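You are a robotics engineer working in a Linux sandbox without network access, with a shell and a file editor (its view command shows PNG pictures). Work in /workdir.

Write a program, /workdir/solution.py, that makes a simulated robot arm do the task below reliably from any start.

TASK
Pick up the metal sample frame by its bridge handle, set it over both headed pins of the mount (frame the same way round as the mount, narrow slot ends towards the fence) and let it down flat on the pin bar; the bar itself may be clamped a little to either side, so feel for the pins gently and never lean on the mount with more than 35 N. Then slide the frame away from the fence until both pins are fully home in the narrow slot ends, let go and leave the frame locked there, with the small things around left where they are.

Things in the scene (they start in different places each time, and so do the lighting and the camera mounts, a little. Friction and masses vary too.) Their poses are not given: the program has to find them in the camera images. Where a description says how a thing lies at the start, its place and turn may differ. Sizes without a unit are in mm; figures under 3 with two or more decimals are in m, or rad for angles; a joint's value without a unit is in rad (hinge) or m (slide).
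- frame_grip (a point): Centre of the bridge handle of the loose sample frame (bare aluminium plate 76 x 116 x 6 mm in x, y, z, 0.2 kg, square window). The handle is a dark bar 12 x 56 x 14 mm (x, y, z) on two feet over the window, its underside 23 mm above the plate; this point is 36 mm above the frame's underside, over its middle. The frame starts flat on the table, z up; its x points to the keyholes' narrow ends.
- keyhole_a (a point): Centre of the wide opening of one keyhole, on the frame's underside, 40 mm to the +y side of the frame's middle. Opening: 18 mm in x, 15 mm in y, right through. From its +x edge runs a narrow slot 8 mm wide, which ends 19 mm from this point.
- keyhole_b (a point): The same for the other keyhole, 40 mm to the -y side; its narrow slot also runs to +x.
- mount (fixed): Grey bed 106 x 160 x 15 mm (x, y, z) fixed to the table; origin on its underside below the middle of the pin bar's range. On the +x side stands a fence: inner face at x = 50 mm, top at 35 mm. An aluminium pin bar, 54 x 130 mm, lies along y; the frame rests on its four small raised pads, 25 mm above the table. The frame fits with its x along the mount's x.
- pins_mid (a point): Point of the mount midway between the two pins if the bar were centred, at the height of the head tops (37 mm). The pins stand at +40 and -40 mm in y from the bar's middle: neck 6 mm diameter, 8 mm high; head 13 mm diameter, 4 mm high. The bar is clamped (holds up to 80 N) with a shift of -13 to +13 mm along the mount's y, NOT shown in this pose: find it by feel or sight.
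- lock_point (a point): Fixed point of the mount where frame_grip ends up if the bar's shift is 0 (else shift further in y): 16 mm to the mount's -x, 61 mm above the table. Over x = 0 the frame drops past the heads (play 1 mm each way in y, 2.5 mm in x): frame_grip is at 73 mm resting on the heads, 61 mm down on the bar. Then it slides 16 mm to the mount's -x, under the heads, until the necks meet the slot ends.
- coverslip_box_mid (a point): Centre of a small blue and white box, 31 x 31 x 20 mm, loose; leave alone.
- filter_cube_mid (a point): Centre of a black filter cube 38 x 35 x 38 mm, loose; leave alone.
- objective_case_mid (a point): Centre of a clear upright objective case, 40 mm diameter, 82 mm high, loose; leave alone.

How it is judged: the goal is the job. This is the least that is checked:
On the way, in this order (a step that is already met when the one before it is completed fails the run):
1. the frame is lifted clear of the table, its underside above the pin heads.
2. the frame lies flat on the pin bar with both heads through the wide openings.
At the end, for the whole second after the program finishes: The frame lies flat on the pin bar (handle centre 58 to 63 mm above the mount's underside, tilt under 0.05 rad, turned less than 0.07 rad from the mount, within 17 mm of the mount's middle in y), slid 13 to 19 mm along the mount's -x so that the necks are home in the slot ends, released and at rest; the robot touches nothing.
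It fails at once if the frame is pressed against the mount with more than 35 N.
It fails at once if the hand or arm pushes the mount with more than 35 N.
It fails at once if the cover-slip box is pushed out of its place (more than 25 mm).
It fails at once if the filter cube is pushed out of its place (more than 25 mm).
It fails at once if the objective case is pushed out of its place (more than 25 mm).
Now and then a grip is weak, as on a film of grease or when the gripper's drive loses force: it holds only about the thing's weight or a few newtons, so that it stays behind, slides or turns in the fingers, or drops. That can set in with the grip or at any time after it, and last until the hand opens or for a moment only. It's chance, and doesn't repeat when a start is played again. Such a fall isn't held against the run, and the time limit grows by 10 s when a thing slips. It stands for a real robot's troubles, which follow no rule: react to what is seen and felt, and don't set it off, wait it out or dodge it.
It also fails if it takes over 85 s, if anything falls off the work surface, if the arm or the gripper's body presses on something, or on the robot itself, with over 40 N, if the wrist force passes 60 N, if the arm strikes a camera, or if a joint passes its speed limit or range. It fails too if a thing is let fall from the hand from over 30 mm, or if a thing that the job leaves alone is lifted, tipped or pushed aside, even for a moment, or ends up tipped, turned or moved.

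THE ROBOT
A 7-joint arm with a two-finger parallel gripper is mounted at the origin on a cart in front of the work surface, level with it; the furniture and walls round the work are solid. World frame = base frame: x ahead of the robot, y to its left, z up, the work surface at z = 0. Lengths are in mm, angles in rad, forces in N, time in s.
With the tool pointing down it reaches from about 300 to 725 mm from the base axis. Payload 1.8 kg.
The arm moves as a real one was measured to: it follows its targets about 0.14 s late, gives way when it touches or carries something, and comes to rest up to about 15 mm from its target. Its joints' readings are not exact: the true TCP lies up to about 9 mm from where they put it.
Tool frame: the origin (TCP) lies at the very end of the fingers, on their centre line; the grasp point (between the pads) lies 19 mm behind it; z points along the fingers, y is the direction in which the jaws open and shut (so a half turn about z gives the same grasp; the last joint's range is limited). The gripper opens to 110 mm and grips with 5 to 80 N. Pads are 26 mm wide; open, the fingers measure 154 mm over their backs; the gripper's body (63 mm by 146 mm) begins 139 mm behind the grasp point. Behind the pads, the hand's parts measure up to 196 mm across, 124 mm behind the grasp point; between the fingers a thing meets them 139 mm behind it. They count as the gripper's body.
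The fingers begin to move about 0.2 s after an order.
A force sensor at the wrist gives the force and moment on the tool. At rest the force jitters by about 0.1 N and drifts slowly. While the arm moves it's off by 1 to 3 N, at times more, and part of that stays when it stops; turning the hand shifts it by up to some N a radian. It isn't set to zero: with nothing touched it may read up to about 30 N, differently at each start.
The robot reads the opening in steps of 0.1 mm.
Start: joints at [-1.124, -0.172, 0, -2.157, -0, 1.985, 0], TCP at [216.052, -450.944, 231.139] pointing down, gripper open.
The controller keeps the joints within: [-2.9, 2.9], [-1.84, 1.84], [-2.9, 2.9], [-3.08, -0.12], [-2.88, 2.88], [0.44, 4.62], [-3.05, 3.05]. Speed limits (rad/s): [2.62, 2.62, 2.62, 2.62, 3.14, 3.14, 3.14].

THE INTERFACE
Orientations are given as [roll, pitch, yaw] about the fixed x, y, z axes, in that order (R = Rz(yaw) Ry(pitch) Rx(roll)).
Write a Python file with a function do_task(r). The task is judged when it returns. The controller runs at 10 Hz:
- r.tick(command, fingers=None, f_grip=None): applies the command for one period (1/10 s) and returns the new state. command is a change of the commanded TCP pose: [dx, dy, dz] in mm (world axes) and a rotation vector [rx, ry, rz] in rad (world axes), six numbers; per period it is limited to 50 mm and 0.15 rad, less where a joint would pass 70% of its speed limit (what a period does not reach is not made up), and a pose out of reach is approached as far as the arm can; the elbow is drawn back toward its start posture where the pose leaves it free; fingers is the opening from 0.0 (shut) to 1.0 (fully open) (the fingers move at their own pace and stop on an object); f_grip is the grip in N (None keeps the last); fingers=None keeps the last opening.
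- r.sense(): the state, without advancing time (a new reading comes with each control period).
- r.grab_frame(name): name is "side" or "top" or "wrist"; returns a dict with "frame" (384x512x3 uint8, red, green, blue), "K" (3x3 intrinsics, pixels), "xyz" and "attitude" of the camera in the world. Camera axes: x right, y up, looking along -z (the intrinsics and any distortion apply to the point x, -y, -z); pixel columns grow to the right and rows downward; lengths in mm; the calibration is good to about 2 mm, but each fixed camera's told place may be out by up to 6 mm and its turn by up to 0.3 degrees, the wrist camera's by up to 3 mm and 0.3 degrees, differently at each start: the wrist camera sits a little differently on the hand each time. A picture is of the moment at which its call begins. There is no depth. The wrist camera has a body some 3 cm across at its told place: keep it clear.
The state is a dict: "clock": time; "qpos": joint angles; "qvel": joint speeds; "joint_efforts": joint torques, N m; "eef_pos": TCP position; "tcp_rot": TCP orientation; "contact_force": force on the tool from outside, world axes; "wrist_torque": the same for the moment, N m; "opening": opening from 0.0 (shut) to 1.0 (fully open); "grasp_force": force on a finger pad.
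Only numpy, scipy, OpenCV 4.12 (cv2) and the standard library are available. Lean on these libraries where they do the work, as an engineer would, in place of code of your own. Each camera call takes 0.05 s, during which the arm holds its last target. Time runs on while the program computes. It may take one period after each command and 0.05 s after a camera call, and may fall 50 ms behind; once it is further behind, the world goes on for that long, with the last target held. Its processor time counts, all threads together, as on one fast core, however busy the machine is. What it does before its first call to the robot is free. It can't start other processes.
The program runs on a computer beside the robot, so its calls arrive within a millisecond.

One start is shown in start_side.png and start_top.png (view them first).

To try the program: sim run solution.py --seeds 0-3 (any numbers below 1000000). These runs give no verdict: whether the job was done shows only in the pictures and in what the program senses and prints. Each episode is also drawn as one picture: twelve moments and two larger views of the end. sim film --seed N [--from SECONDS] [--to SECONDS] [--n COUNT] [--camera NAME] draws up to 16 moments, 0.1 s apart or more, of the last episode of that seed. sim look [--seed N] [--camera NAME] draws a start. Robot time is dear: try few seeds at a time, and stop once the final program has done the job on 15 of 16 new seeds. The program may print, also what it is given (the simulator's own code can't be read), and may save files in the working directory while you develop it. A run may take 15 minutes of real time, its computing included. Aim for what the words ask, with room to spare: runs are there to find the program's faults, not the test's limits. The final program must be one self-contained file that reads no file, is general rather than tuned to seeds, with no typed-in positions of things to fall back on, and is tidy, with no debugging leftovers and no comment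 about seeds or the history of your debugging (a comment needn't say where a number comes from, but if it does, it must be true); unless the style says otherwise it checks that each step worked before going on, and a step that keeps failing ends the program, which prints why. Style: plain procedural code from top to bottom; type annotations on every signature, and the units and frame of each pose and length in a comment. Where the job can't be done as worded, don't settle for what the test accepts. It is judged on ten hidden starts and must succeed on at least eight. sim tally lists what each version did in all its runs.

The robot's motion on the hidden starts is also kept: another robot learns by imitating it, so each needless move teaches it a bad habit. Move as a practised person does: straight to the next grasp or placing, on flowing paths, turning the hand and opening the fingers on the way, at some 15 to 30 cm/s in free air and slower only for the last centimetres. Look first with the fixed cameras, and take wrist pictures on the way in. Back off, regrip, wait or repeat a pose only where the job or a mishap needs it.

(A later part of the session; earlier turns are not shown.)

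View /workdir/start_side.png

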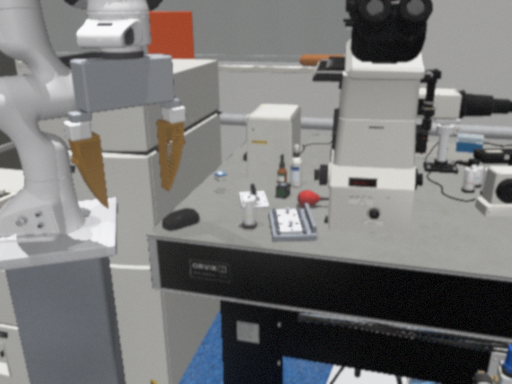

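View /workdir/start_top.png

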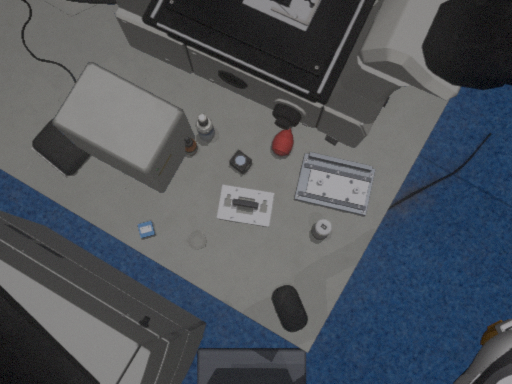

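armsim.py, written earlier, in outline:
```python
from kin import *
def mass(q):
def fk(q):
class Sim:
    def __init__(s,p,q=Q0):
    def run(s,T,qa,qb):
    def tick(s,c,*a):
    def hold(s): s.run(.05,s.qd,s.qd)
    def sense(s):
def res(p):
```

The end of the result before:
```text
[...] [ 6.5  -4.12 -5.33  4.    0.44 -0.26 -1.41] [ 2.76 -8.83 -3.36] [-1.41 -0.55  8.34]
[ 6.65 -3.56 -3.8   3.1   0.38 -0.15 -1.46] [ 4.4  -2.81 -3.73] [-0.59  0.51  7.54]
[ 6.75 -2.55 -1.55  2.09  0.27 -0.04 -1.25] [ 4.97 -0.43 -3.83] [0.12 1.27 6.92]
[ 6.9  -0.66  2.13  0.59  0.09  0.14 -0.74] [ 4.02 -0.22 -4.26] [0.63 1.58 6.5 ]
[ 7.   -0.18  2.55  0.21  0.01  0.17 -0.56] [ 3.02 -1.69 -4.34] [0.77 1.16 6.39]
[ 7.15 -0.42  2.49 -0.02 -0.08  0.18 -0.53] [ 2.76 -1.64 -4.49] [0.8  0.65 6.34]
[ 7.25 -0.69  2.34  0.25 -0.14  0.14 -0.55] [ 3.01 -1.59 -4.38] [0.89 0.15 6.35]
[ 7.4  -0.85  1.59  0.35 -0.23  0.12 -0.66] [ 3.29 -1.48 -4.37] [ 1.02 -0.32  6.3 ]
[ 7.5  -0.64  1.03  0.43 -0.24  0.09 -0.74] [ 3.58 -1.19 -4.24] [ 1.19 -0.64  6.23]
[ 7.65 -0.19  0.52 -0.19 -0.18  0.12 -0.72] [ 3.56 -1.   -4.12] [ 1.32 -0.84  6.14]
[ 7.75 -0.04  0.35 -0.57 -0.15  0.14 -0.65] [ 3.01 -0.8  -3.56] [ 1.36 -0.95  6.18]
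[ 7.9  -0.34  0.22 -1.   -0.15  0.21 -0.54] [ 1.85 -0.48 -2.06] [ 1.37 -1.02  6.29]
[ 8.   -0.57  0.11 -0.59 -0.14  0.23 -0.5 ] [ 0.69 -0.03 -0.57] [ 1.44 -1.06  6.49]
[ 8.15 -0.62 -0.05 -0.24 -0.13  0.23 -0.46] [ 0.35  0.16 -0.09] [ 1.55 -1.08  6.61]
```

```bash
cd /workdir; cat > tune.py <<'E'
from armsim import *
from multiprocessing import Pool
np.set_printoptions(precision=2,suppress=True,linewidth=200)
p=np.load('d/p.npy')
def mat(x): return Rot.from_euler('xyz',x[3:])
def diff(a,b): return np.r_[a[:3]-b[:3],(mat(a)*mat(b).inv()).as_rotvec()]
def add(a,d): return np.r_[a[:3]+d[:3],(Rot.from_rotvec(d[3:])*mat(a)).as_euler('xyz')]
U=np.r_[1000,1000,1000,1,1,1.]
def sm(u): u=np.clip(u,0,1);return u-np.sin(2*np.pi*u)/(2*np.pi)*.5+.5*(u*u*(3-2*u)-u)
def trial(g,seed,show=False):
    kp,ki,fs,w0,Te,lead,t1,t2,kd,t1r,vi=g
    rg=np.random.default_rng(seed);pp=p.copy();pp[:7]*=rg.uniform(.8,1.25,7)
    S=Sim(pp);s=S.sense();cmd=np.r_[s['eef_pos'],np.pi,0,-1.124];I=np.zeros(6)
    sg=rg.choice([-1,1]);A=np.r_[rg.uniform(430,570),sg*rg.uniform(60,150),17,np.pi,0,-1.57+rg.uniform(-.45,.45)];B=np.r_[rg.uniform(440,560),-sg*rg.uniform(30,150),42,np.pi,0,-1.57+rg.uniform(-.25,.25)];O=cmd.copy()
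    Z=np.eye(6)[2];H=1-Z
    def path(t):
        x=O+(A-O)*(H*sm(t/3)+Z*sm((t-1.8)/2.2))
        t-=4.7
        return x+(B-A)*H*sm((t-.4)/1.5)+Z*(70*sm(t/.9)-45*sm((t-1.5)/1.9))+np.array([1.5,1.5,0,0,0,0])*sm((t-1.9)/.4)
    E=[];k=0;jit=[];lo=0
    while S.t<8.2:
        k+=1
        if S.t>4.8: S.ext=lambda q,v:np.array([0,0,-2.])
        e=diff(path(S.t),np.r_[s['eef_pos'],s['tcp_rot']]);J=jac(s['qpos'],LT);Jf=jac(s['qpos'],.107)
        v0=diff(path(S.t+.05),path(S.t-.05))/.1;ev=v0-U*(J@s['qvel'])
        E.append(np.r_[S.t,e[:3],e[3:]*100])
        if k%2==0 and (1.5<S.t<3.7 or S.t>4.7): S.hold()
        t=S.t+lead;v=diff(path(t+.1),path(t-.1))/.2;a=(diff(path(t+.1),path(t))-diff(path(t),path(t-.1)))/.01
        w=np.linalg.pinv(J)@((v+e/Te)/U)
        K=.5*(Jf.T@Kx@Jf+Kq)
        off=U*(J@np.linalg.solve(K,fs*p[:7]*np.tanh(w/w0)+(J[2]*2 if S.t>4.7 else 0)))
        I+=ki*e/(1+np.linalg.norm(v[:3])/vi);o=off+I+kp*e+kd*ev;n=add(path(t),o+v*np.r_[[t1]*3,[t1r]*3]+t2*a*np.r_[1,1,1,0,0,0]);s=S.tick(diff(n,cmd));cmd=n
        jit.append(np.abs(o-lo)[:3].max());lo=o
        if show: print(E[-1],off[:3],I[:3])
    E=np.array(E);a=E[(E[:,0]>3.7)&(E[:,0]<4.7),1:];b=E[(E[:,0]>7.2)&(E[:,0]<8),1:]
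    return np.r_[np.abs(a).max(0),np.abs(b).max(0),np.mean(jit),np.abs(E[:,1:4]).mean()]
def ev(g): return np.mean([trial(g,s) for s in range(6)],0)
def cost(r): return r[:3].sum()*.5+.5*r[3:6].sum()+r[6]+2*r[7]+.3*r[8]+r[9:12].sum()+.7*r[12]+r[13]
if __name__=='__main__':
    mu=np.log([.4,.2,.9,.04,.3,.1,.14,.01,.02,.14,100]);sd=np.array([.5,.4,.2,.5,.5,.2,.2,.4,.7,.2,1]);rg=np.random.default_rng(0);pool=Pool(4)
    for it in range(10):
        G=mu+sd*rg.standard_normal((40,len(mu)));R=pool.map(ev,np.exp(G));o=np.argsort([cost(r) for r in R])[:8]
        mu=G[o].mean(0);sd=.6*sd+.4*G[o].std(0);print(np.exp(mu).round(4).tolist(),R[o[0]],flush=True)
    trial(np.exp(mu),0,True)
E
OMP_NUM_THREADS=1 OPENBLAS_NUM_THREADS=1 python3 tune.py
```

```text
[0.4483, 0.1927, 0.8223, 0.033, 0.2925, 0.0966, 0.1383, 0.0123, 0.0129, 0.1276, 98.4605] [1.34 2.57 1.65 0.64 0.3  0.37 0.76 1.   0.91 0.2  0.17 0.35 2.19 1.5 ]
[0.6575, 0.2087, 0.8262, 0.0435, 0.3738, 0.0976, 0.1443, 0.014, 0.0161, 0.1243, 86.6671] [1.19 1.63 1.51 0.84 0.34 0.41 0.77 1.07 1.19 0.33 0.22 0.19 1.63 1.58]
[0.8102, 0.1499, 0.8536, 0.0365, 0.4333, 0.1049, 0.1337, 0.0159, 0.0164, 0.1058, 67.4253] [1.15 1.25 2.27 0.77 0.43 0.43 0.65 0.82 0.97 0.28 0.16 0.12 1.86 1.74]
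[0.9241, 0.1349, 0.8341, 0.0329, 0.4859, 0.1099, 0.1286, 0.0155, 0.0201, 0.1075, 46.811] [0.72 1.58 1.68 0.76 0.37 0.38 0.54 0.81 1.53 0.28 0.18 0.09 2.02 1.5 ]
[0.9868, 0.1209, 0.8622, 0.0306, 0.5625, 0.1112, 0.1206, 0.0158, 0.0278, 0.1038, 44.9001] [0.86 1.45 2.43 0.79 0.47 0.31 0.5  0.71 0.9  0.3  0.2  0.07 1.73 1.5 ]
[0.9873, 0.1062, 0.8667, 0.0291, 0.6466, 0.1112, 0.1154, 0.0147, 0.039, 0.1059, 40.9134] [0.93 1.41 2.48 0.76 0.41 0.37 0.51 0.74 1.   0.3  0.16 0.17 1.83 1.39]
[1.0228, 0.1395, 0.8426, 0.0302, 0.5383, 0.1159, 0.1184, 0.0151, 0.0465, 0.108, 44.2381] [0.79 1.52 1.97 0.75 0.41 0.32 0.54 0.71 1.22 0.27 0.16 0.11 1.94 1.44]
[1.1375, 0.1445, 0.8356, 0.0285, 0.5965, 0.1154, 0.1206, 0.0154, 0.0481, 0.1197, 43.8468] [0.78 1.21 1.98 0.65 0.34 0.37 0.61 0.58 1.22 0.28 0.16 0.11 2.16 1.39]
[1.1498, 0.1397, 0.8406, 0.0295, 0.5876, 0.1244, 0.1219, 0.0148, 0.0503, 0.1241, 47.7547] [0.74 0.97 1.75 0.66 0.34 0.3  0.56 0.65 1.36 0.29 0.18 0.09 2.23 1.44]
[1.1173, 0.1281, 0.8547, 0.0291, 0.5526, 0.1223, 0.1173, 0.0161, 0.0559, 0.1309, 41.8442] [0.91 1.3  2.45 0.72 0.43 0.34 0.49 0.53 0.88 0.3  0.17 0.14 2.03 1.41]
[0. 0. 0. 0. 0. 0. 0.] [1.23 5.02 0.17] [0. 0. 0.]
[ 0.1  -0.38  0.1   0.48 -0.07 -0.08 -0.06] [2.79 5.62 0.17] [-0.02  0.01  0.03]
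[ 0.2  -1.91 -0.98  2.01 -0.3  -0.39 -0.12] [3.82 5.85 0.13] [-0.1  -0.04  0.11]
[ 0.3  -3.07 -1.66  2.76 -0.36 -0.74 -0.25] [4.45 6.05 0.08] [-0.2  -0.09  0.2 ]
[ 0.4  -3.03 -1.08  2.22 -0.24 -0.85 -0.3 ] [4.62 6.2  0.04] [-0.28 -0.12  0.26]
[ 0.5  -2.69 -0.28  1.4  -0.18 -0.71 -0.24] [4.48 6.45 0.01] [-0.35 -0.13  0.29]
[ 0.6  -2.85  0.01  1.17 -0.18 -0.62 -0.22] [4.02 7.05 0.02] [-0.4  -0.13  0.32]
[ 0.7  -4.07 -0.34  1.44 -0.17 -0.64 -0.32] [3.21 8.03 0.07] [-0.47 -0.13  0.34]
[ 0.8  -5.17 -1.37  1.66 -0.26 -0.8  -0.47] [2.46 8.68 0.06] [-0.56 -0.15  0.37]
[ 0.9  -5.31 -2.44  1.49 -0.4  -1.01 -0.58] [ 1.84  8.94 -0.03] [-0.64 -0.19  0.39]
[ 1.   -5.05 -3.04  1.14 -0.42 -1.09 -0.66] [ 1.24  9.   -0.17] [-0.71 -0.23  0.41]
[ 1.1  -4.9  -3.55  1.01 -0.32 -1.09 -0.75] [ 0.62  8.92 -0.34] [-0.77 -0.28  0.42]
[ 1.2  -4.76 -4.13  1.17 -0.12 -1.07 -0.86] [-0.07  8.74 -0.54] [-0.83 -0.33  0.43]
[ 1.3  -4.35 -4.49  1.38  0.18 -1.   -0.96] [-0.81  8.46 -0.73] [-0.89 -0.39  0.45]
[ 1.4  -3.64 -4.4   1.44  0.55 -0.81 -1.02] [-0.86  8.13  0.16] [-0.93 -0.44  0.47]
[ 1.5  -2.78 -3.93  1.35  0.93 -0.51 -1.05] [1.08 8.35 3.47] [-0.97 -0.5   0.49]
[ 1.65  3.81  2.62  2.28  1.46 -0.31 -1.02] [ 4.99 10.03 -0.72] [-0.92 -0.46  0.52]
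[ 1.75  4.02  2.35  0.58  1.66  0.24 -0.79] [ 7.96  9.   -1.31] [-0.86 -0.43  0.53]
[ 1.9   2.3   0.63 -1.36  2.02  0.79 -1.22] [ 7.38 10.05 -1.47] [-0.83 -0.42  0.51]
[ 2.    0.55 -0.69 -0.37  1.74  1.34 -1.08] [ 6.64  7.97 -1.41] [-0.82 -0.43  0.5 ]
[ 2.15  2.86  1.06  1.05  0.33  1.19 -0.63] [ 6.65 -0.49 -1.14] [-0.76 -0.41  0.52]
[ 2.25  3.13  4.76  0.34  0.81  0.95 -0.31] [ 6.89 -0.47 -1.18] [-0.7  -0.31  0.53]
[ 2.4   1.98  7.83 -2.5   1.51  0.82 -0.17] [ 6.61  1.84 -1.47] [-0.65 -0.13  0.47]
[ 2.5   1.04  5.8  -2.17  0.97  0.91 -0.1 ] [ 3.61  0.07 -5.49] [-0.63  0.01  0.42]
[ 2.65  2.9   2.86 -0.05  0.19  0.27 -0.15] [ 2.74  2.6  -5.57] [-0.56  0.08  0.42]
[ 2.75  2.84  1.59  1.08  0.15  0.14 -0.13] [ 2.58  2.58 -5.45] [-0.48  0.12  0.44]
[ 2.9   2.62 -0.81 -0.15 -0.3  -0.17 -0.12] [ 2.29  2.71 -5.27] [-0.42  0.1   0.44]
[ 3.    2.09 -0.56 -0.04 -0.42 -0.26  0.02] [ 2.52  1.55 -5.25] [-0.36  0.08  0.44]
[ 3.15  2.58 -0.25  0.45 -0.59 -0.61  0.17] [ 2.63  0.85 -5.33] [-0.28  0.08  0.45]
[ 3.25  2.58 -0.15  1.09 -0.61 -0.57  0.19] [ 2.67  0.64 -5.3 ] [-0.19  0.07  0.49]
[ 3.4   2.7  -1.07  0.85 -0.68 -0.58  0.17] [ 2.98  0.55 -5.16] [-0.08  0.03  0.53]
[ 3.5   2.29 -1.27  0.8  -0.68 -0.51  0.17] [ 3.76  0.76 -4.88] [ 0.05 -0.04  0.57]
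[ 3.65  1.61 -1.1   0.87 -0.71 -0.54  0.2 ] [ 4.17  0.78 -4.71] [ 0.16 -0.12  0.63]
[ 3.75  1.02 -1.    1.18 -0.75 -0.53  0.22] [ 3.85  0.7  -4.06] [ 0.24 -0.2   0.73]
[ 3.85  0.77 -1.02  1.6  -0.71 -0.53  0.21] [ 1.38 -0.74 -0.99] [ 0.33 -0.32  0.91]
[ 3.95  0.72 -0.51  1.56 -0.43 -0.5   0.14] [-0.43 -1.17  0.89] [ 0.42 -0.38  1.11]
[ 4.05  0.72  0.06  2.11 -0.12 -0.48  0.06] [-0.95 -0.78  1.3 ] [ 0.51 -0.38  1.38]
[ 4.15  0.71  0.32  2.72 -0.   -0.48  0.21] [-1.35 -0.66  1.63] [ 0.6  -0.34  1.73]
[ 4.25  0.7   0.18  3.02 -0.12 -0.52  0.32] [-1.48 -0.88  1.78] [ 0.69 -0.31  2.11]
[ 4.35  0.53  0.35  2.76 -0.13 -0.5   0.29] [-1.41 -0.81  1.66] [ 0.76 -0.27  2.47]
[ 4.45  0.2   0.46  2.18 -0.05 -0.39  0.26] [-1.3  -0.58  1.42] [ 0.79 -0.21  2.74]
[ 4.55  0.1   0.18  1.76 -0.01 -0.33  0.25] [-2.27 -0.8   2.24] [ 0.8  -0.19  2.95]
[ 4.65  0.06 -0.13  1.44 -0.07 -0.32  0.22] [-4.63 -0.65  4.18] [ 0.81 -0.2   3.07]
[ 4.75 -0.73 -0.41  0.2  -0.3  -0.12  0.21] [-1.75  0.42  8.87] [ 0.77 -0.22  3.08]
[ 4.9  -2.83 -0.32 -0.64 -0.63  0.51  0.2 ] [-0.83  0.87  9.  ] [ 0.68 -0.23  3.06]
[ 5.   -2.66  0.72 -0.35 -0.47  0.5   0.21] [-3.43 -1.42  8.43] [ 0.6  -0.2   3.04]
[ 5.15 -1.94  2.53  2.7  -0.08  0.49  0.26] [-3.87 -6.08  7.66] [ 0.54 -0.13  3.12]
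[ 5.25 -2.56  5.86  3.38  0.31  0.49  0.22] [-3.72 -6.76  7.5 ] [0.48 0.01 3.2 ]
[ 5.4  -5.17  8.69  1.64  0.85  0.62 -0.33] [-1.38 -5.66  6.98] [0.38 0.18 3.24]
[ 5.5  -4.85  9.64  1.17  0.97  0.53 -0.35] [ 0.16 -5.09  6.67] [0.3  0.33 3.26]
[ 5.65 -2.3   5.07  1.19  1.01 -0.07 -1.27] [-0.   -4.88  6.6 ] [0.27 0.41 3.27]
[ 5.75 -0.89  4.81  0.94  1.12 -0.54 -1.18] [-0.19 -4.75  6.54] [0.25 0.48 3.29]
[ 5.9  -1.12  3.54  0.08  0.85 -0.54 -1.46] [-0.7  -6.52  6.53] [0.23 0.54 3.29]
[ 6.   -0.58  3.79 -0.06  0.52 -0.36 -0.91] [-1.63 -7.24  6.6 ] [0.22 0.61 3.29]
[ 6.15  0.57  0.23  0.21  0.07 -0.1  -0.7 ] [-1.38 -7.48  5.49] [0.24 0.62 3.29]
[ 6.25  0.72 -1.23  0.23  0.11 -0.06 -0.53] [ 3.09 -7.95  1.7 ] [0.27 0.57 3.3 ]
[ 6.4   0.19 -2.   -0.65  0.16  0.1  -0.19] [ 4.19 -7.09  0.76] [0.28 0.43 3.26]
[ 6.5  -0.17 -2.12 -1.14  0.16  0.21  0.04] [ 5.72 -1.3   0.29] [0.27 0.26 3.17]
[ 6.65 -0.35 -1.34 -0.52  0.2   0.09  0.22] [6.   0.05 0.16] [0.24 0.16 3.13]
[ 6.75 -0.4  -0.64  0.23  0.24 -0.02  0.21] [ 5.22 -0.07 -0.16] [0.21 0.12 3.14]
[ 6.9   0.1   0.58  0.32  0.3  -0.13  0.21] [ 4.89 -0.09 -0.28] [0.22 0.16 3.17]
[ 7.    0.51  0.68  0.34  0.37 -0.1   0.18] [ 4.96 -0.12 -0.28] [0.25 0.2  3.19]
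[ 7.15  0.83 -0.09 -0.11  0.42 -0.08  0.04] [ 5.1  -0.44 -0.23] [0.31 0.2  3.18]
[ 7.25  0.59 -0.44 -0.28  0.4  -0.04  0.05] [ 5.22 -0.74 -0.16] [0.35 0.17 3.16]
[ 7.4   0.09 -0.37 -0.41  0.34 -0.07  0.06] [ 5.16 -0.85 -0.14] [0.36 0.14 3.13]
[ 7.5  -0.12 -0.26 -0.17  0.35 -0.1   0.05] [ 5.24 -1.01  0.1 ] [0.35 0.12 3.12]
[ 7.65 -0.04 -0.24  0.07  0.36 -0.16  0.04] [ 5.16 -1.05  0.5 ] [0.34 0.1  3.12]
[ 7.75 -0.21 -0.39 -0.1   0.35 -0.15  0.03] [ 4.31 -0.97  1.79] [0.32 0.05 3.11]
[ 7.9  -0.43 -0.54 -0.74  0.33 -0.14  0.01] [ 3.39 -0.81  2.83] [ 0.27 -0.01  3.03]
[ 8.   -0.16 -0.42 -1.19  0.31 -0.17  0.02] [ 2.85 -0.57  3.56] [ 0.25 -0.06  2.87]
[ 8.15  0.36 -0.15 -1.12  0.27 -0.24  0.05] [ 3.08 -0.48  3.48] [ 0.29 -0.08  2.73]
```

```bash
cd /workdir; cat > p1.py <<'E'
"""Pick up the sample frame, set it over the mount's two pins and slide it home.

The top camera finds the parts, the wrist camera refines them on the way in and watches the
frame in the fingers, and the wrist force tells when the frame is down and when it is home.

Units are mm, rad, s and N. A *pose* is a 4x4 matrix, in the world unless said otherwise.
A *waypoint* is the TCP as [x, y, z, roll, pitch, yaw] in the world. The frame's origin is the
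middle of its underside. The bar's origin is on the table below the middle of the two pins,
with the mount's axes.
"""
from types import SimpleNamespace as Record
from typing import Any

import cv2
import numpy as np
from numpy import ndarray as Array
from scipy.spatial.transform import Rotation

cv2.setNumThreads(1)

# ---------------------------------------------------------------- the parts

PLATE_TOP = 6.0     # mm above the frame's underside
HANDLE_MID = 36.0   # mm above the frame's underside
SEAT = 25.0         # mm above the table: the pads that the frame rests on
HEAD_TOP = 37.0     # mm above the table
BAR_TOP = 24.0      # mm above the table
CASE_TOP = 82.0     # mm above the table
CASE_RADIUS = 20.0  # mm
SLIDE = 16.0        # mm along the mount's -x
PAD_MID = 19.0      # mm from the TCP back to the grasp point


def box(x0: float, x1: float, y0: float, y1: float, z: float) -> Array:
    """Corners of a level rectangle, anticlockwise from above (mm, the part's frame)."""
    return np.array([[x0, y0, z], [x1, y0, z], [x1, y1, z], [x0, y1, z]], float)


def keyhole(y: float, z: float) -> Array:
    """Corners of the keyhole at y, anticlockwise from above (mm, the frame's frame)."""
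    half = [(-9, -7.5), (9, -7.5), (9, -4), (19, -4)]
    corners = half + [(u, -v) for u, v in reversed(half)]
    return np.array([(u, y + v, z) for u, v in corners], float)


def outline(corners: Array, dark_inside: bool, step: float) -> Array:
    """Edge samples of a polygon: rows of [point, unit vector to the darker side] (mm, the part's frame)."""
    rows = []
    for a, b in zip(corners, np.roll(corners, -1, axis=0)):
        length = np.linalg.norm(b - a)
        inward = np.cross([0, 0, 1], b - a) / length
        count = max(1, round(length / step))
        for share in (np.arange(count) + 0.5) / count:
            rows.append(np.r_[a + share * (b - a), inward if dark_inside else -inward])
    return np.array(rows)


def disc(x: float, y: float, z: float, radius: float, count: int, dark_inside: bool = True) -> Array:
    """Edge samples of a level circle, as in outline (mm, the part's frame)."""
    angle = np.arange(count) * 2 * np.pi / count
    outward = np.c_[np.cos(angle), np.sin(angle), np.zeros(count)]
    return np.c_[[x, y, z] + radius * outward, -outward if dark_inside else outward]


PLATE = box(-38, 38, -58, 58, PLATE_TOP)
HOLES = [keyhole(-40, PLATE_TOP), keyhole(40, PLATE_TOP), box(-18, 18, -18, 18, PLATE_TOP)]
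HANDLE = np.vstack([box(-6, 6, -28, 28, PLATE_TOP), box(-6, 6, -28, 28, 43)])
PLATE_EDGES = np.vstack([outline(PLATE, False, 3.0)]
                        + [outline(hole, True, 2.5) for hole in HOLES]
                        + [disc(x, y, PLATE_TOP, 1.5, 6) for x in (-31, 31) for y in (-25, 25)])
HANDLE_EDGES = outline(box(-6, 6, -28, 28, 41), True, 4.0)
FRAME_EDGES = np.vstack([PLATE_EDGES, HANDLE_EDGES])
BAR_EDGES = np.vstack([outline(box(-27, 27, -65, 65, BAR_TOP), False, 2.5)]
                      + [disc(x, y, SEAT, 3.8, 10) for x in (-23, 17) for y in (-26, 26)]
                      + [disc(0, y, HEAD_TOP, 2.5, 14) for y in (-40, 40)]
                      + [disc(0, y, HEAD_TOP, 6.5, 16) for y in (-40, 40)]
                      + [disc(0, y, BAR_TOP, 1.5, 6) for y in (-58, 58)])
RAIL_EDGES = np.array([[x, y, 21, -np.sign(x), 0, 0] for x in (-36.5, 36.5) for y in range(-63, 64, 3)])
MOUNT_EDGES = np.vstack([BAR_EDGES, RAIL_EDGES])
CAP_EDGES = disc(0, 0, CASE_TOP, CASE_RADIUS, 40, dark_inside=False)

# ---------------------------------------------------------------- poses


def pose_of(position: Any, angles: Any) -> Array:
    """Pose from a position (mm) and [roll, pitch, yaw] (rad)."""
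    pose = np.eye(4)
    pose[:3, :3] = Rotation.from_euler("xyz", angles).as_matrix()
    pose[:3, 3] = position
    return pose


def shifted(pose: Array, step: Any) -> Array:
    """The pose moved by [dx, dy, dz] (mm) and turned by a rotation vector (rad), in its own axes."""
    change = np.eye(4)
    change[:3, :3] = Rotation.from_rotvec(step[3:]).as_matrix()
    change[:3, 3] = step[:3]
    return pose @ change


def offset(base: Array, pose: Array) -> Array:
    """The step (mm and rad, in base's axes) that shifts base to pose."""
    relative = np.linalg.inv(base) @ pose
    return np.r_[relative[:3, 3], Rotation.from_matrix(relative[:3, :3]).as_rotvec()]


def placed(pose: Array, points: Array) -> Array:
    """Points (mm) taken from a pose's own frame to its parent's."""
    return points @ pose[:3, :3].T + pose[:3, 3]


# ---------------------------------------------------------------- seeing


def make_view(shot: dict, camera: Array) -> Record:
    """A picture made ready for edge fitting; camera is its pose (x right, y down, z ahead)."""
    colour = shot["frame"].astype(np.float32)
    grey = cv2.cvtColor(colour, cv2.COLOR_RGB2GRAY)
    level = cv2.GaussianBlur(grey, (0, 0), 1.5) + 15
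    # Brightness slope as a share of the brightness, so that shade and light count alike.
    slope = np.dstack([cv2.Sobel(grey, cv2.CV_32F, 1, 0), cv2.Sobel(grey, cv2.CV_32F, 0, 1)]) / 8
    red, green, blue = cv2.split(colour)
    orange = (red > 1.9 * blue + 8) & (green > 1.3 * blue + 4) & (green > 0.5 * red)
    fingers = cv2.morphologyEx(orange.astype(np.uint8), cv2.MORPH_OPEN, np.ones((2, 2), np.uint8))
    return Record(slope=slope, level=level, fingers=fingers, K=np.array(shot["K"], float), camera=camera,
                  hidden=cv2.dilate(fingers, np.ones((7, 7), np.uint8)))


def told_camera(shot: dict) -> Array:
    """The camera's pose as the robot tells it, turned to x right, y down, z ahead."""
    return pose_of(shot["xyz"], shot["attitude"]) @ np.diag([1.0, -1.0, -1.0, 1.0])


def pixels(view: Record, pose: Array, points: Array) -> Array:
    """Where points of a part at pose (mm, the part's frame) lie in the picture."""
    rays = placed(np.linalg.inv(view.camera) @ pose, points) @ view.K.T
    return rays[:, :2] / rays[:, 2:]


def sample(image: Array, where: Array) -> Array:
    """The image's values at a 2-D grid of pixel positions; 0 outside the picture."""
    return cv2.remap(image, where.astype(np.float32), None, cv2.INTER_LINEAR)


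def silhouette(view: Record, frame: Array, with_plate: bool) -> Array:
    """Mask of what the handle hides, and the plate too if asked, with the frame at that pose."""
    mask = np.zeros(view.hidden.shape, np.uint8)
    if with_plate:
        for depth in (0, PLATE_TOP):
            faces = [pixels(view, frame, face - [0, 0, depth]) for face in [PLATE] + HOLES]
            mask |= cv2.fillPoly(np.zeros_like(mask), [np.int32(face.round()) for face in faces], 1)
    cv2.fillConvexPoly(mask, cv2.convexHull(np.int32(pixels(view, frame, HANDLE).round())), 1)
    return cv2.dilate(mask, np.ones((5, 5), np.uint8))


def in_sight(view: Record, pose: Array, edges: Array, cover: Array | int = 0) -> Array:
    """The edge samples that lie in the picture, behind neither the fingers nor the cover mask."""
    clear = np.float32((view.hidden | cover) == 0)
    return edges[sample(clear, pixels(view, pose, edges[:, :3])[None])[0] > 0.9]


def frame_in_sight(view: Record, frame: Array) -> Array:
    """The frame's edge samples that can be seen with the frame at that pose."""
    return np.vstack([in_sight(view, frame, PLATE_EDGES, silhouette(view, frame, False)),
                      in_sight(view, frame, HANDLE_EDGES)])


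def edge_normals(view: Record, pose: Array, edges: Array) -> tuple[Array, Array]:
    """Pixel position of each edge sample and the unit pixel direction to its darker side."""
    spots = pixels(view, pose, edges[:, :3])
    normals = pixels(view, pose, edges[:, :3] + edges[:, 3:]) - spots
    return spots, normals / np.linalg.norm(normals, axis=1, keepdims=True)


def darkening(view: Record, where: Array, normals: Array) -> tuple[Array, Array]:
    """How fast the picture darkens along each normal: in grey levels, and as a 0..1 edge strength."""
    slope = sample(view.slope, where)
    along = -np.einsum("nki,ni->nk", slope, normals)
    size = np.linalg.norm(slope, axis=2) + 1e-6
    facing = np.clip(along / size, 0, 1) ** 4
    return along, facing * size / (size + 0.03 * sample(view.level, where) + 0.1)


def agreement(view: Record, pose: Array, edges: Array) -> float:
    """Mean edge strength (0..1) under the samples of a part at pose."""
    if len(edges) < 20:
        return 0.0
    spots, normals = edge_normals(view, pose, edges)
    return float(darkening(view, spots[:, None], normals)[1].mean())


def best_shift(view: Record, pose: Array, edges: Array, reach: float) -> Array:
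    """The pose moved in its own x and y, by up to reach (mm), to where its edges agree best."""
    if len(edges) < 20:
        return pose
    steps = np.arange(-reach, reach + 0.1, 1.0)
    grid = np.stack(np.meshgrid(steps, steps), -1).reshape(-1, 2)
    spots, normals = edge_normals(view, pose, edges)
    axes = pixels(view, pose, edges[:, :3].mean(0) + np.eye(3)[:2]) - pixels(view, pose, edges[:, :3].mean(0)[None])
    score = darkening(view, spots[:, None] + grid @ axes, normals)[1].mean(0)
    return shifted(pose, np.r_[grid[score.argmax()], 0, 0, 0, 0])


def fit_edges(view: Record, pose: Array, edges: Array, prior: Array, spread: Any,
              reaches: tuple = (4, 2.5, 1.5)) -> Array:
    """The pose that lays the edge samples on the picture's edges, sought within reaches (pixels).

    It is drawn to the prior pose, whose spread is given in mm and rad along the part's axes.
    """
    if len(edges) < 20:
        return pose
    stiffness = np.diag(1 / np.square(spread))
    rows = np.arange(len(edges))
    for reach in reaches:
        spots, normals = edge_normals(view, pose, edges)
        steps = np.arange(-reach - 1, reach + 1.1, 1.0)
        along, strength = darkening(view, spots[:, None] + steps[:, None] * normals[:, None], normals)
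        peaks = (along[:, 1:-1] >= along[:, :-2]) & (along[:, 1:-1] > along[:, 2:])
        merit = peaks * strength[:, 1:-1] * np.exp(-0.5 * (steps[1:-1] / reach) ** 2)
        best = merit.argmax(1) + 1
        before, peak, after = along[rows, best - 1], along[rows, best], along[rows, best + 1]
        gaps = steps[best] + np.clip(0.5 * (after - before) / np.maximum(2 * peak - before - after, 1e-3), -1, 1)
        trust = (merit.max(1) > 0.15) * strength[rows, best] ** 2
        jacobian = np.column_stack([np.sum((pixels(view, shifted(pose, nudge), edges[:, :3]) - spots) * normals, 1)
                                    for nudge in np.eye(6) * 1e-4]) / 1e-4
        pull = offset(pose, prior)
        step = np.zeros(6)
        for scale in (reach, reach / 2, reach / 3, reach / 4):
            weights = trust / (1 + ((gaps - jacobian @ step) / scale) ** 2) ** 2
            step = np.linalg.solve(jacobian.T * weights @ jacobian + stiffness,
                                   jacobian.T * weights @ gaps + stiffness @ pull)
        pose = shifted(pose, step)
    return pose


def search(view: Record, edges: Array, area: Array, height: float, yaws: Array, count: int) -> list[Array]:
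    """Likeliest level poses of a flat pattern of edges, its origin at height (mm above the table).

    area is [[x, y], [x, y]]: the low and the high corner of the ground searched (mm, world).
    """
    cell, half = 3.0, 25  # mm per cell of the plan view; cells from a template's middle to its rim
    corner = area[0] - half * cell
    xs, ys = (np.arange(low, high + half * cell, cell) for low, high in zip(corner, area[1]))
    ground = np.stack(np.meshgrid(xs, ys, [height + np.median(edges[:, 2])]), -1).reshape(-1, 3)
    where = pixels(view, np.eye(4), ground).reshape(len(ys), len(xs), 2)
    plan = np.log(sample(view.level, where) + 1)
    slope = np.dstack([cv2.Sobel(plan, cv2.CV_32F, 1, 0), cv2.Sobel(plan, cv2.CV_32F, 0, 1)]) / 8
    slope /= np.linalg.norm(slope, axis=2, keepdims=True) + 0.03
    found = []
    for yaw in yaws:
        turn = pose_of([0, 0, 0], [0, 0, yaw])
        cells = np.int32((placed(turn, edges[:, :3])[:, :2] / cell + half).round())
        template = np.zeros((2 * half + 1, 2 * half + 1, 2), np.float32)
        np.add.at(template, (cells[:, 1], cells[:, 0]), -placed(turn, edges[:, 3:])[:, :2])
        _, score, _, spot = cv2.minMaxLoc(cv2.matchTemplate(slope, template, cv2.TM_CCORR))
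        found.append((score, pose_of([*(area[0] + cell * np.array(spot)), height], [0, 0, yaw])))
    return [pose for _, pose in sorted(found, key=lambda item: -item[0])[:count]]


def find_on_table(view: Record, edges: Array, yaws: Array) -> tuple[float, Array]:
    """Agreement and pose of a part standing on the table within the arm's reach, either way round."""
    area = np.array([[300.0, -350.0], [725.0, 350.0]])  # mm, world
    fits = []
    for guess in search(view, edges, area, 0.0, yaws, 3):
        for turn in (0.0, np.pi):
            start = shifted(guess, [0, 0, 0, 0, 0, turn])
            pose = fit_edges(view, start, edges, start, [10, 10, 0.01, 1e-4, 1e-4, 0.2], (2.5, 1.5))
            fits.append((agreement(view, pose, edges), pose))
    return max(fits, key=lambda fit: fit[0])
E
cat > t1.py <<'E'
from p1 import *
import pickle,glob,time
np.set_printoptions(precision=3,suppress=True,linewidth=200)
def v6(T): return np.r_[T[:3,3],Rotation.from_matrix(T[:3,:3]).as_euler('xyz')]
def draw(sh,v,items,S=3):
    im=cv2.resize(sh['frame'][:,:,::-1],None,fx=S,fy=S,interpolation=cv2.INTER_CUBIC)
    for (T,E),c in zip(items,[(0,0,255),(0,255,0),(255,0,0)]):
        for p in pixels(v,T,E[:,:3]): cv2.circle(im,tuple(np.int32((p+.5)*S*16-8)),16,c,-1,cv2.LINE_AA,4)
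    return im
if __name__=='__main__':
  for f in sorted(glob.glob('d/s*.pk')):
    d=pickle.load(open(f,'rb'));t=time.process_time();v=make_view(d['top'],told_camera(d['top']))
    Y=np.arange(-np.pi/2,np.pi/2,.08)
    a=find_on_table(v,FRAME_EDGES,Y);b=find_on_table(v,MOUNT_EDGES,Y);c=find_on_table(v,CAP_EDGES,[0.])
    t=time.process_time()-t
    fl=lambda T,E:agreement(v,shifted(T,[0,0,0,0,0,np.pi]),E)
    w=make_view(d['wrist'],told_camera(d['wrist']));tcp=pose_of(d['s']['eef_pos'],d['s']['tcp_rot']);C=np.linalg.inv(tcp)@w.camera
    tips=[]
    for sl,sg in ((slice(0,290),1),(slice(290,512),-1)):
        m=np.zeros_like(w.fingers);m[:,sl]=w.fingers[:,sl];y,x=np.nonzero(m);i=np.argmax(sg*x*.5-y);ray=C[:3,:3]@np.linalg.inv(w.K)@[x[i],y[i],1];tips+=list((C[:3,3]-ray*C[2,3]/ray[2])[:2])
    print(f,'%.2f|%.2f %.2f'%(t,a[0],fl(a[1],FRAME_EDGES)),v6(a[1])[[0,1,5]],'%.2f %.2f'%(b[0],fl(b[1],MOUNT_EDGES)),v6(b[1])[[0,1,5]],'%.2f'%c[0],c[1][:2,3],np.array(tips).round(1))
  L,P,f,b=pickle.load(open('d/ex.pk','rb'));ims=[]
  for i,(s,sh) in enumerate(P):
    t=time.process_time();v=make_view(sh,told_camera(sh));g=f if i<5 else b;T0=pose_of([g[1],g[2],0],[0,0,g[3]])
    vis=(lambda T:frame_in_sight(v,T)) if i<5 else (lambda T:in_sight(v,T,MOUNT_EDGES))
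    T=best_shift(v,T0,vis(T0),14);E=vis(T);T=fit_edges(v,T,E,T0,[10,10,8,.01,.01,.05]);print(i,v6(T),agreement(v,T,E),len(E),time.process_time()-t)
    if i in(4,6): ims.append(draw(sh,v,[(T,E)],4)[350:1400,650:1450])
  cv2.imwrite('a.png',np.hstack(ims))
E
python3 t1.py
```

View /workdir/a.png

```text
d/s0.pk 0.59|0.70 0.64 [574.557  66.569  -0.351] 0.76 0.69 [ 472.668 -119.221    0.214] 0.41 [ 634.744 -277.35 ] [ 10.3 -55.9  11.   56.7]
d/s1.pk 0.53|0.67 0.62 [ 500.713 -109.913   -0.27 ] 0.71 0.64 [501.774 101.663  -0.221] 0.44 [ 632.634 -241.259] [ 10.9 -58.6   4.8  71.9]
d/s10.pk 0.48|0.68 0.63 [ 447.715 -150.093    0.125] 0.72 0.65 [532.041  53.063   0.225] 0.42 [ 619.671 -251.453] [ 11.5 -58.6  11.5  52.9]
d/s11.pk 0.49|0.67 0.63 [ 562.956 -159.731   -0.067] 0.66 0.59 [513.773  43.436  -0.141] 0.48 [ 579.456 -274.245] [ 10.3 -54.8  10.4  56.2]
d/s2.pk 0.53|0.68 0.61 [508.861  89.179   0.344] 0.69 0.62 [ 556.01  -144.126    0.079] 0.49 [ 597.615 -272.084] [ 10.3 -55.9  10.4  55.7]
d/s20.pk 0.48|0.69 0.63 [530.541 108.678  -0.01 ] 0.68 0.61 [496.775 -71.213  -0.021] 0.46 [ 625.621 -292.43 ] [ 12.  -56.4  12.7  55.5]
d/s23.pk 0.51|0.70 0.64 [ 560.846 -147.693   -0.144] 0.73 0.66 [557.051  20.04   -0.02 ] 0.50 [ 627.805 -288.05 ] [ 10.9 -55.9  11.   56.7]
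d/s25.pk 0.51|0.65 0.59 [ 568.81  -194.875   -0.084] 0.62 0.55 [448.286  84.127   0.111] 0.53 [ 485.472 -188.451] [ 11.5 -58.6  11.5  53.5]
d/s3.pk 0.52|0.65 0.59 [552.304 -97.061  -0.005] 0.74 0.67 [457.308 103.947  -0.191] 0.38 [ 616.662 -249.427] [ 12.  -56.9  12.1  55.6]
d/s4.pk 0.54|0.66 0.60 [498.072 110.066   0.237] 0.73 0.66 [ 480.206 -157.27     0.018] 0.35 [ 606.587 -260.952] [ 13.1 -56.4  13.2  57.7]
d/s5.pk 0.52|0.62 0.57 [ 424.793 -153.363   -0.411] 0.70 0.62 [439.501  54.705   0.144] 0.34 [ 614.345 -219.954] [ 14.8 -55.8  14.9  55.9]
d/s6.pk 0.49|0.64 0.58 [496.323 126.68    0.112] 0.68 0.61 [ 460.299 -105.458    0.248] 0.39 [ 596.506 -266.416] [ 11.5 -55.9  12.1  57.2]
d/s7.pk 0.51|0.68 0.62 [512.345  99.379  -0.067] 0.75 0.68 [ 465.455 -131.888   -0.169] 0.34 [ 598.457 -261.73 ] [ 11.5 -57.5  12.1  55. ]
d/s8.pk 0.50|0.62 0.57 [514.432 151.816  -0.007] 0.70 0.63 [ 503.501 -110.505   -0.226] 0.33 [ 618.285 -224.908] [ 11.5 -57.5  11.   55.1]
d/s9.pk 0.50|0.68 0.63 [438.119  -8.915   0.147] 0.69 0.62 [563.391  28.719  -0.035] 0.42 [ 654.415 -238.106] [ 11.5 -58.    8.2  68.3]
0 [577.807  68.936   6.899   0.003  -0.004  -0.342] 0.8150300259657798 259 0.04272343799999945
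1 [577.693  68.896   6.969   0.004  -0.004  -0.342] 0.821613954771573 253 0.038997636999999585
2 [577.356  68.992   6.359   0.005  -0.003  -0.342] 0.8369495003894202 248 0.035490518999999665
3 [577.048  69.059   5.902   0.005  -0.003  -0.342] 0.8130936004241432 227 0.03333498699999993
4 [576.889  68.981   5.858   0.006  -0.002  -0.342] 0.8061862451855313 233 0.03935051200000039
5 [ 477.599 -117.775    3.516    0.001   -0.004    0.221] 0.7632734971839877 306 0.04588604000000096
6 [ 476.829 -117.945    3.708   -0.001   -0.004    0.224] 0.751737040425375 276 0.04108090099999906
```

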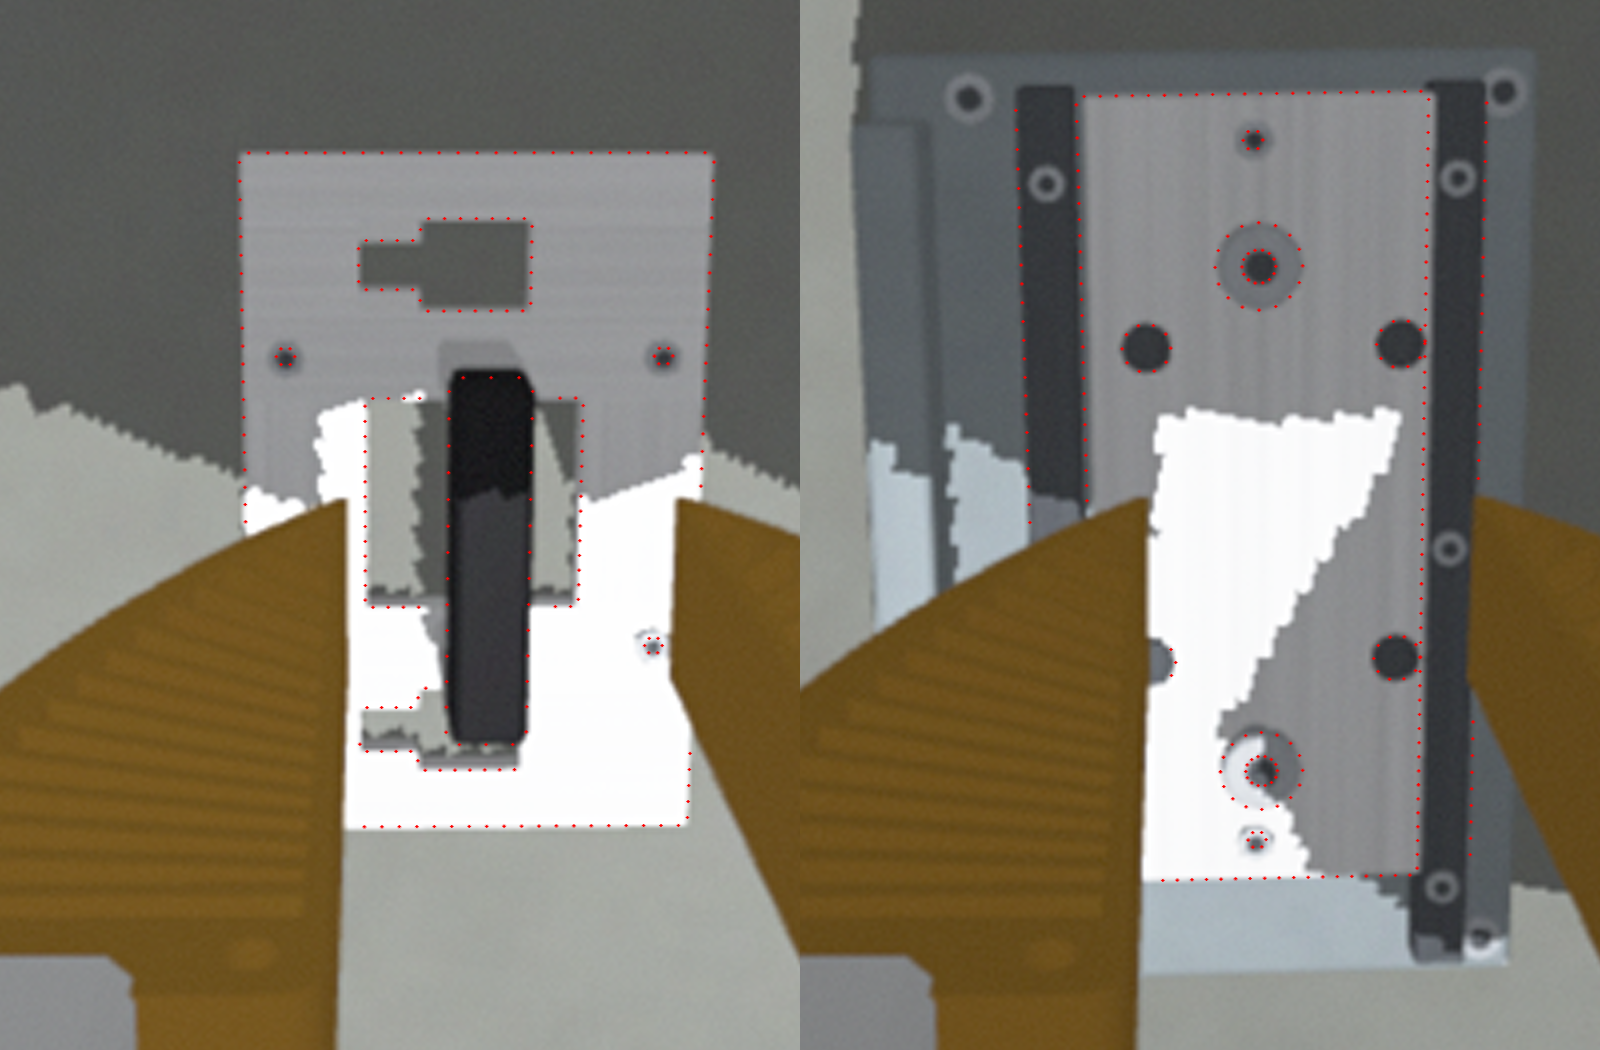

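```bash
cd /workdir; cat > t2.py <<'E'
from t1 import *
L,P,f,b=pickle.load(open('d/ex.pk','rb'))
def gaps(v,T,E,reach=3):
    E=in_sight(v,T,E)
    if not len(E): return np.nan,E
    sp,n=edge_normals(v,T,E);st=np.arange(-reach,reach+.01,.1);al,_=darkening(v,sp[:,None]+st[:,None]*n[:,None],n)
    from scipy.ndimage import gaussian_filter1d as G
    k=np.linalg.norm(pixels(v,T,E[:,:3]+E[:,3:])-sp,axis=1)
    return st[G(al,4,axis=1).argmax(1)]/k,E
for i,(s,sh) in enumerate(P):
    if i in(1,2,3):continue
    v=make_view(sh,told_camera(sh));g=f if i<5 else b;T0=pose_of([g[1],g[2],0],[0,0,g[3]])
    vis=(lambda T:frame_in_sight(v,T)) if i<5 else (lambda T:in_sight(v,T,MOUNT_EDGES))
    T=best_shift(v,T0,vis(T0),14);E=vis(T);T=fit_edges(v,T,E,T0,[10,10,8,.01,.01,.05]);print('--',i)
    polys=dict(plate=outline(PLATE,False,2),kb=outline(HOLES[0],True,2),win=outline(HOLES[2],True,2),handle=HANDLE_EDGES) if i<5 else dict(bar=outline(box(-27,27,-65,65,BAR_TOP),False,2),rail=RAIL_EDGES)
    for n,E in polys.items():
        g,E=gaps(v,T,E);print(n,{d:round(float(np.median(g[m])),2) for d,u in dict(px=(1,0),mx=(-1,0),py=(0,1),my=(0,-1)).items() if (m:=E[:,3:5]@u>.9).any()})
    ds=[(x,y,6,1.5) for x in(-31,31) for y in(-25,25)] if i<5 else [(x,y,25,3.8) for x in(-23,17) for y in(-26,26)]+[(0,y,37,r) for y in(-40,40) for r in(2.5,6.5)]+[(0,y,24,1.5) for y in(-58,58)]
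    for d in ds:
        g,E=gaps(v,T,disc(*d,24),1.8)
        if len(E)>18: print(d,np.linalg.lstsq(np.c_[E[:,3:5],-np.ones(len(E))],g)[0].round(2))
for s in (0,3,25,8):
    d=pickle.load(open(f'd/s{s}.pk','rb'));v=make_view(d['top'],told_camera(d['top']))
    print([round(find_on_table(v,disc(0,0,82,r,40,False),[0.])[0],2) for r in(16,17,18,19,20,21)])
E
python3 t2.py
```

```text
-- 0
plate {'px': 0.0, 'mx': 0.0, 'py': 0.0, 'my': 0.0}
kb {'px': 0.43, 'mx': 0.26, 'py': 0.17, 'my': 0.35}
win {'px': 0.35, 'mx': 0.35, 'py': 0.26, 'my': 0.74}
handle {'px': -0.24, 'mx': 0.0, 'py': -1.27, 'my': 0.51}
(-31, -25, 6, 1.5) [ 0.77 -0.15  0.05]
(-31, 25, 6, 1.5) [ 0.09  0.19 -0.23]
(31, -25, 6, 1.5) [ 0.61  0.35 -0.11]
-- 4
plate {'px': 0.0, 'mx': -0.07, 'py': 0.38, 'my': 0.0}
kb {'px': 0.49, 'mx': 0.13, 'py': 0.39, 'my': 0.39}
win {'px': 0.47, 'mx': 0.37, 'py': 0.34, 'my': 0.21}
handle {'px': -0.35, 'mx': -0.06, 'py': -1.34, 'my': 0.13}
(-31, -25, 6, 1.5) [-0.19  0.62 -0.13]
(-31, 25, 6, 1.5) [ 0.04  0.47 -0.42]
(31, -25, 6, 1.5) [ 0.03  0.57 -0.12]
-- 5
bar {'px': -0.7, 'mx': 1.04, 'py': 0.0, 'my': 0.08}
rail {'px': 0.08, 'mx': -0.16}
(-23, -26, 25, 3.8) [ 0.59 -0.16  0.21]
(-23, 26, 25, 3.8) [ 0.11 -0.03 -0.07]
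(17, -26, 25, 3.8) [0.05 0.02 0.09]
(17, 26, 25, 3.8) [-0.05 -0.06 -0.07]
(0, -40, 37, 2.5) [-0.27  0.18 -0.21]
(0, -40, 37, 6.5) [-0.05  0.05  0.07]
(0, 40, 37, 2.5) [-0.55  0.15 -0.02]
(0, 40, 37, 6.5) [ 0.18 -0.63  0.28]
(0, -58, 24, 1.5) [-0.21  0.19 -0.07]
(0, 58, 24, 1.5) [-0.19  0.92 -0.21]
-- 6
bar {'px': -0.8, 'mx': 0.85, 'py': 0.0, 'my': 0.0}
rail {'px': 0.19, 'mx': -0.12}
(-23, -26, 25, 3.8) [ 0.05  0.05 -0.01]
(-23, 26, 25, 3.8) [ 0.34 -0.01  0.01]
(17, -26, 25, 3.8) [-0.   -0.01  0.04]
(0, -40, 37, 2.5) [-0.25  0.14 -0.13]
(0, -40, 37, 6.5) [-0.11 -0.12 -0.03]
(0, 40, 37, 2.5) [-0.08  0.46 -0.06]
(0, 40, 37, 6.5) [ 0.27 -0.71  0.17]
(0, -58, 24, 1.5) [-0.26  0.08 -0.23]
(0, 58, 24, 1.5) [ 0.3   1.   -0.34]
[0.83, 0.83, 0.75, 0.57, 0.41, 0.36]
[0.83, 0.8, 0.62, 0.47, 0.38, 0.32]
[0.85, 0.85, 0.75, 0.57, 0.53, 0.49]
[0.77, 0.75, 0.64, 0.45, 0.33, 0.24]
```

```bash
cd /workdir; python3 - <<'E'
s=open('p1.py').read()
s=s.replace("box(-27, 27, -65, 65, BAR_TOP)","box(-28, 26, -65, 65, BAR_TOP)").replace("disc(0, y, BAR_TOP, 1.5, 6)","disc(0, y, 25.5, 1.4, 6)")
s=s.replace("disc(x, y, PLATE_TOP, 1.5, 6)","disc(x, y, 7.5, 1.5, 6)").replace("box(-6, 6, -28, 28, 41)","box(-6, 6, -28.5, 28.5, 40)")
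s=s.replace("CASE_TOP, CASE_RADIUS, 40","CASE_TOP, 16.5, 40")
s=s.replace("""    grey = cv2.cvtColor(colour, cv2.COLOR_RGB2GRAY)
    level = cv2.GaussianBlur(grey, (0, 0), 1.5) + 15
    # Brightness slope as a share of the brightness, so that shade and light count alike.
""","""    grey = cv2.cvtColor(colour, cv2.COLOR_RGB2GRAY) ** 2 / 255  # roughly linear in light
    level = cv2.GaussianBlur(grey, (0, 0), 1.5) + 4
""").replace("0.03 * sample(view.level, where) + 0.1","0.05 * sample(view.level, where) + 0.05").replace("keepdims=True) + 0.03","keepdims=True) + 0.05")
open('p1.py','w').write(s)
E
sed -i 's/box(-27,27/box(-28,26/' t2.py; python3 t2.py; python3 t1.py | cut -c1-130
```

```text
-- 0
plate {'px': 0.0, 'mx': 0.0, 'py': 0.1, 'my': 0.0}
kb {'px': 0.26, 'mx': 0.17, 'py': 0.0, 'my': 0.26}
win {'px': 0.26, 'mx': 0.26, 'py': 0.27, 'my': 0.46}
handle {'px': -0.52, 'mx': -0.29, 'py': -1.04, 'my': 0.26}
(-31, -25, 6, 1.5) [ 0.61 -0.13  0.18]
(-31, 25, 6, 1.5) [ 0.04  0.32 -0.14]
(31, -25, 6, 1.5) [ 0.53  0.34 -0.04]
-- 4
plate {'px': -0.06, 'mx': -0.07, 'py': 0.38, 'my': 0.06}
kb {'px': 0.39, 'mx': 0.1, 'py': 0.26, 'my': 0.33}
win {'px': 0.37, 'mx': 0.33, 'py': 0.27, 'my': 0.07}
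handle {'px': -0.65, 'mx': -0.06, 'py': -0.76, 'my': 0.06}
(-31, -25, 6, 1.5) [-0.4   0.61  0.14]
(-31, 25, 6, 1.5) [-0.02  0.49 -0.34]
(31, -25, 6, 1.5) [0.09 0.55 0.07]
-- 5
bar {'px': 0.0, 'mx': -0.08, 'py': 0.0, 'my': 0.0}
rail {'px': 0.0, 'mx': -0.16}
(-23, -26, 25, 3.8) [ 0.66 -0.26  0.39]
(-23, 26, 25, 3.8) [ 0.07 -0.07  0.06]
(17, -26, 25, 3.8) [-0.04 -0.    0.15]
(17, 26, 25, 3.8) [-0.14 -0.05  0.04]
(0, -40, 37, 2.5) [-0.3   0.14 -0.07]
(0, -40, 37, 6.5) [-0.05  0.02  0.13]
(0, 40, 37, 2.5) [-0.56  0.14  0.05]
(0, 40, 37, 6.5) [ 0.05 -0.68  0.31]
(0, -58, 24, 1.5) [-0.28  0.16  0.15]
(0, 58, 24, 1.5) [-0.32  1.02 -0.08]
-- 6
bar {'px': -0.06, 'mx': -0.06, 'py': 0.0, 'my': 0.0}
rail {'px': 0.0, 'mx': -0.13}
(-23, -26, 25, 3.8) [-0.02 -0.04  0.1 ]
(-23, 26, 25, 3.8) [ 0.07 -0.08  0.14]
(17, -26, 25, 3.8) [-0.05  0.05  0.16]
(0, -40, 37, 2.5) [-0.23  0.13 -0.05]
(0, -40, 37, 6.5) [-0.09 -0.13 -0.  ]
(0, 40, 37, 2.5) [-0.41  0.46  0.03]
(0, 40, 37, 6.5) [-0.08 -0.73  0.22]
(0, -58, 24, 1.5) [-0.2   0.06 -0.09]
(0, 58, 24, 1.5) [-0.23  1.09 -0.26]
[0.86, 0.86, 0.76, 0.57, 0.48, 0.39]
[0.86, 0.81, 0.63, 0.49, 0.39, 0.33]
[0.87, 0.87, 0.77, 0.58, 0.55, 0.51]
[0.81, 0.78, 0.66, 0.45, 0.35, 0.29]
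d/s0.pk 0.48|0.71 0.65 [574.596  66.557  -0.351] 0.79 0.67 [ 473.404 -118.938    0.214] 0.86 [ 632.971 -274.071] [ 10.3 -55.9  11.
d/s1.pk 0.42|0.69 0.63 [ 500.756 -109.898   -0.271] 0.74 0.62 [502.628 101.512  -0.222] 0.87 [ 630.113 -238.109] [ 10.9 -58.6   4.
d/s10.pk 0.44|0.70 0.64 [ 447.796 -150.033    0.125] 0.78 0.66 [532.855  53.189   0.226] 0.86 [ 621.219 -247.337] [ 11.5 -58.6  11
d/s11.pk 0.49|0.68 0.64 [ 563.101 -159.813   -0.068] 0.66 0.55 [514.643  43.343  -0.142] 0.86 [ 583.312 -275.343] [ 10.3 -54.8  10
d/s2.pk 0.50|0.69 0.63 [508.888  89.17    0.345] 0.74 0.63 [ 556.815 -144.004    0.078] 0.87 [ 601.791 -271.777] [ 10.3 -55.9  10.
d/s20.pk 0.48|0.70 0.64 [530.613 108.66   -0.011] 0.72 0.60 [497.73  -71.341  -0.02 ] 0.86 [ 623.812 -288.832] [ 12.  -56.4  12.7 
d/s23.pk 0.49|0.71 0.65 [ 560.853 -147.579   -0.144] 0.76 0.64 [557.944  20.029  -0.019] 0.86 [ 631.929 -289.03 ] [ 10.9 -55.9  11
d/s25.pk 0.52|0.67 0.61 [ 568.928 -194.929   -0.084] 0.68 0.56 [449.252  84.183   0.112] 0.87 [ 482.754 -191.884] [ 11.5 -58.6  11
d/s3.pk 0.55|0.67 0.61 [552.316 -97.057  -0.004] 0.78 0.67 [457.965 103.871  -0.191] 0.86 [ 614.783 -246.049] [ 12.  -56.9  12.1  
d/s4.pk 0.59|0.68 0.62 [498.175 110.114   0.238] 0.77 0.65 [ 480.829 -157.328    0.016] 0.82 [ 605.402 -257.74 ] [ 13.1 -56.4  13.
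d/s5.pk 0.49|0.65 0.59 [ 424.869 -153.361   -0.412] 0.74 0.63 [440.075  54.692   0.143] 0.80 [ 611.817 -217.523] [ 14.8 -55.8  14.
d/s6.pk 0.45|0.66 0.60 [496.379 126.656   0.112] 0.71 0.60 [ 461.072 -105.16     0.248] 0.81 [ 597.359 -262.364] [ 11.5 -55.9  12.
d/s7.pk 0.53|0.70 0.64 [512.334  99.301  -0.066] 0.79 0.68 [ 466.132 -131.876   -0.17 ] 0.84 [ 595.887 -259.638] [ 11.5 -57.5  12.
d/s8.pk 0.57|0.65 0.59 [514.438 151.793  -0.007] 0.75 0.63 [ 504.359 -110.638   -0.225] 0.81 [ 615.095 -223.559] [ 11.5 -57.5  11.
d/s9.pk 0.58|0.71 0.65 [438.078  -8.912   0.147] 0.73 0.63 [564.319  28.599  -0.034] 0.85 [ 652.97  -234.439] [ 11.5 -58.    8.2  
0 [577.838  69.059   6.123   0.004  -0.003  -0.342] 0.8310127333586107 258 0.05262796899999955
1 [577.72   69.014   6.323   0.004  -0.003  -0.342] 0.8322170689567178 253 0.04682717899999922
2 [577.372  69.12    5.669   0.006  -0.001  -0.342] 0.8533061056736707 248 0.04484113800000067
3 [577.066  69.181   5.307   0.006  -0.001  -0.342] 0.8357283397162917 227 0.026740854999999897
4 [576.915  69.117   5.435   0.007   0.001  -0.342] 0.8316603909149936 233 0.0235548510000001
5 [ 477.659 -117.773    3.547   -0.001   -0.004    0.221] 0.8171379445295072 306 0.03616562800000089
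6 [ 477.01  -117.826    3.489   -0.      -0.006    0.22 ] 0.8242867829289938 276 0.03946969100000075
```

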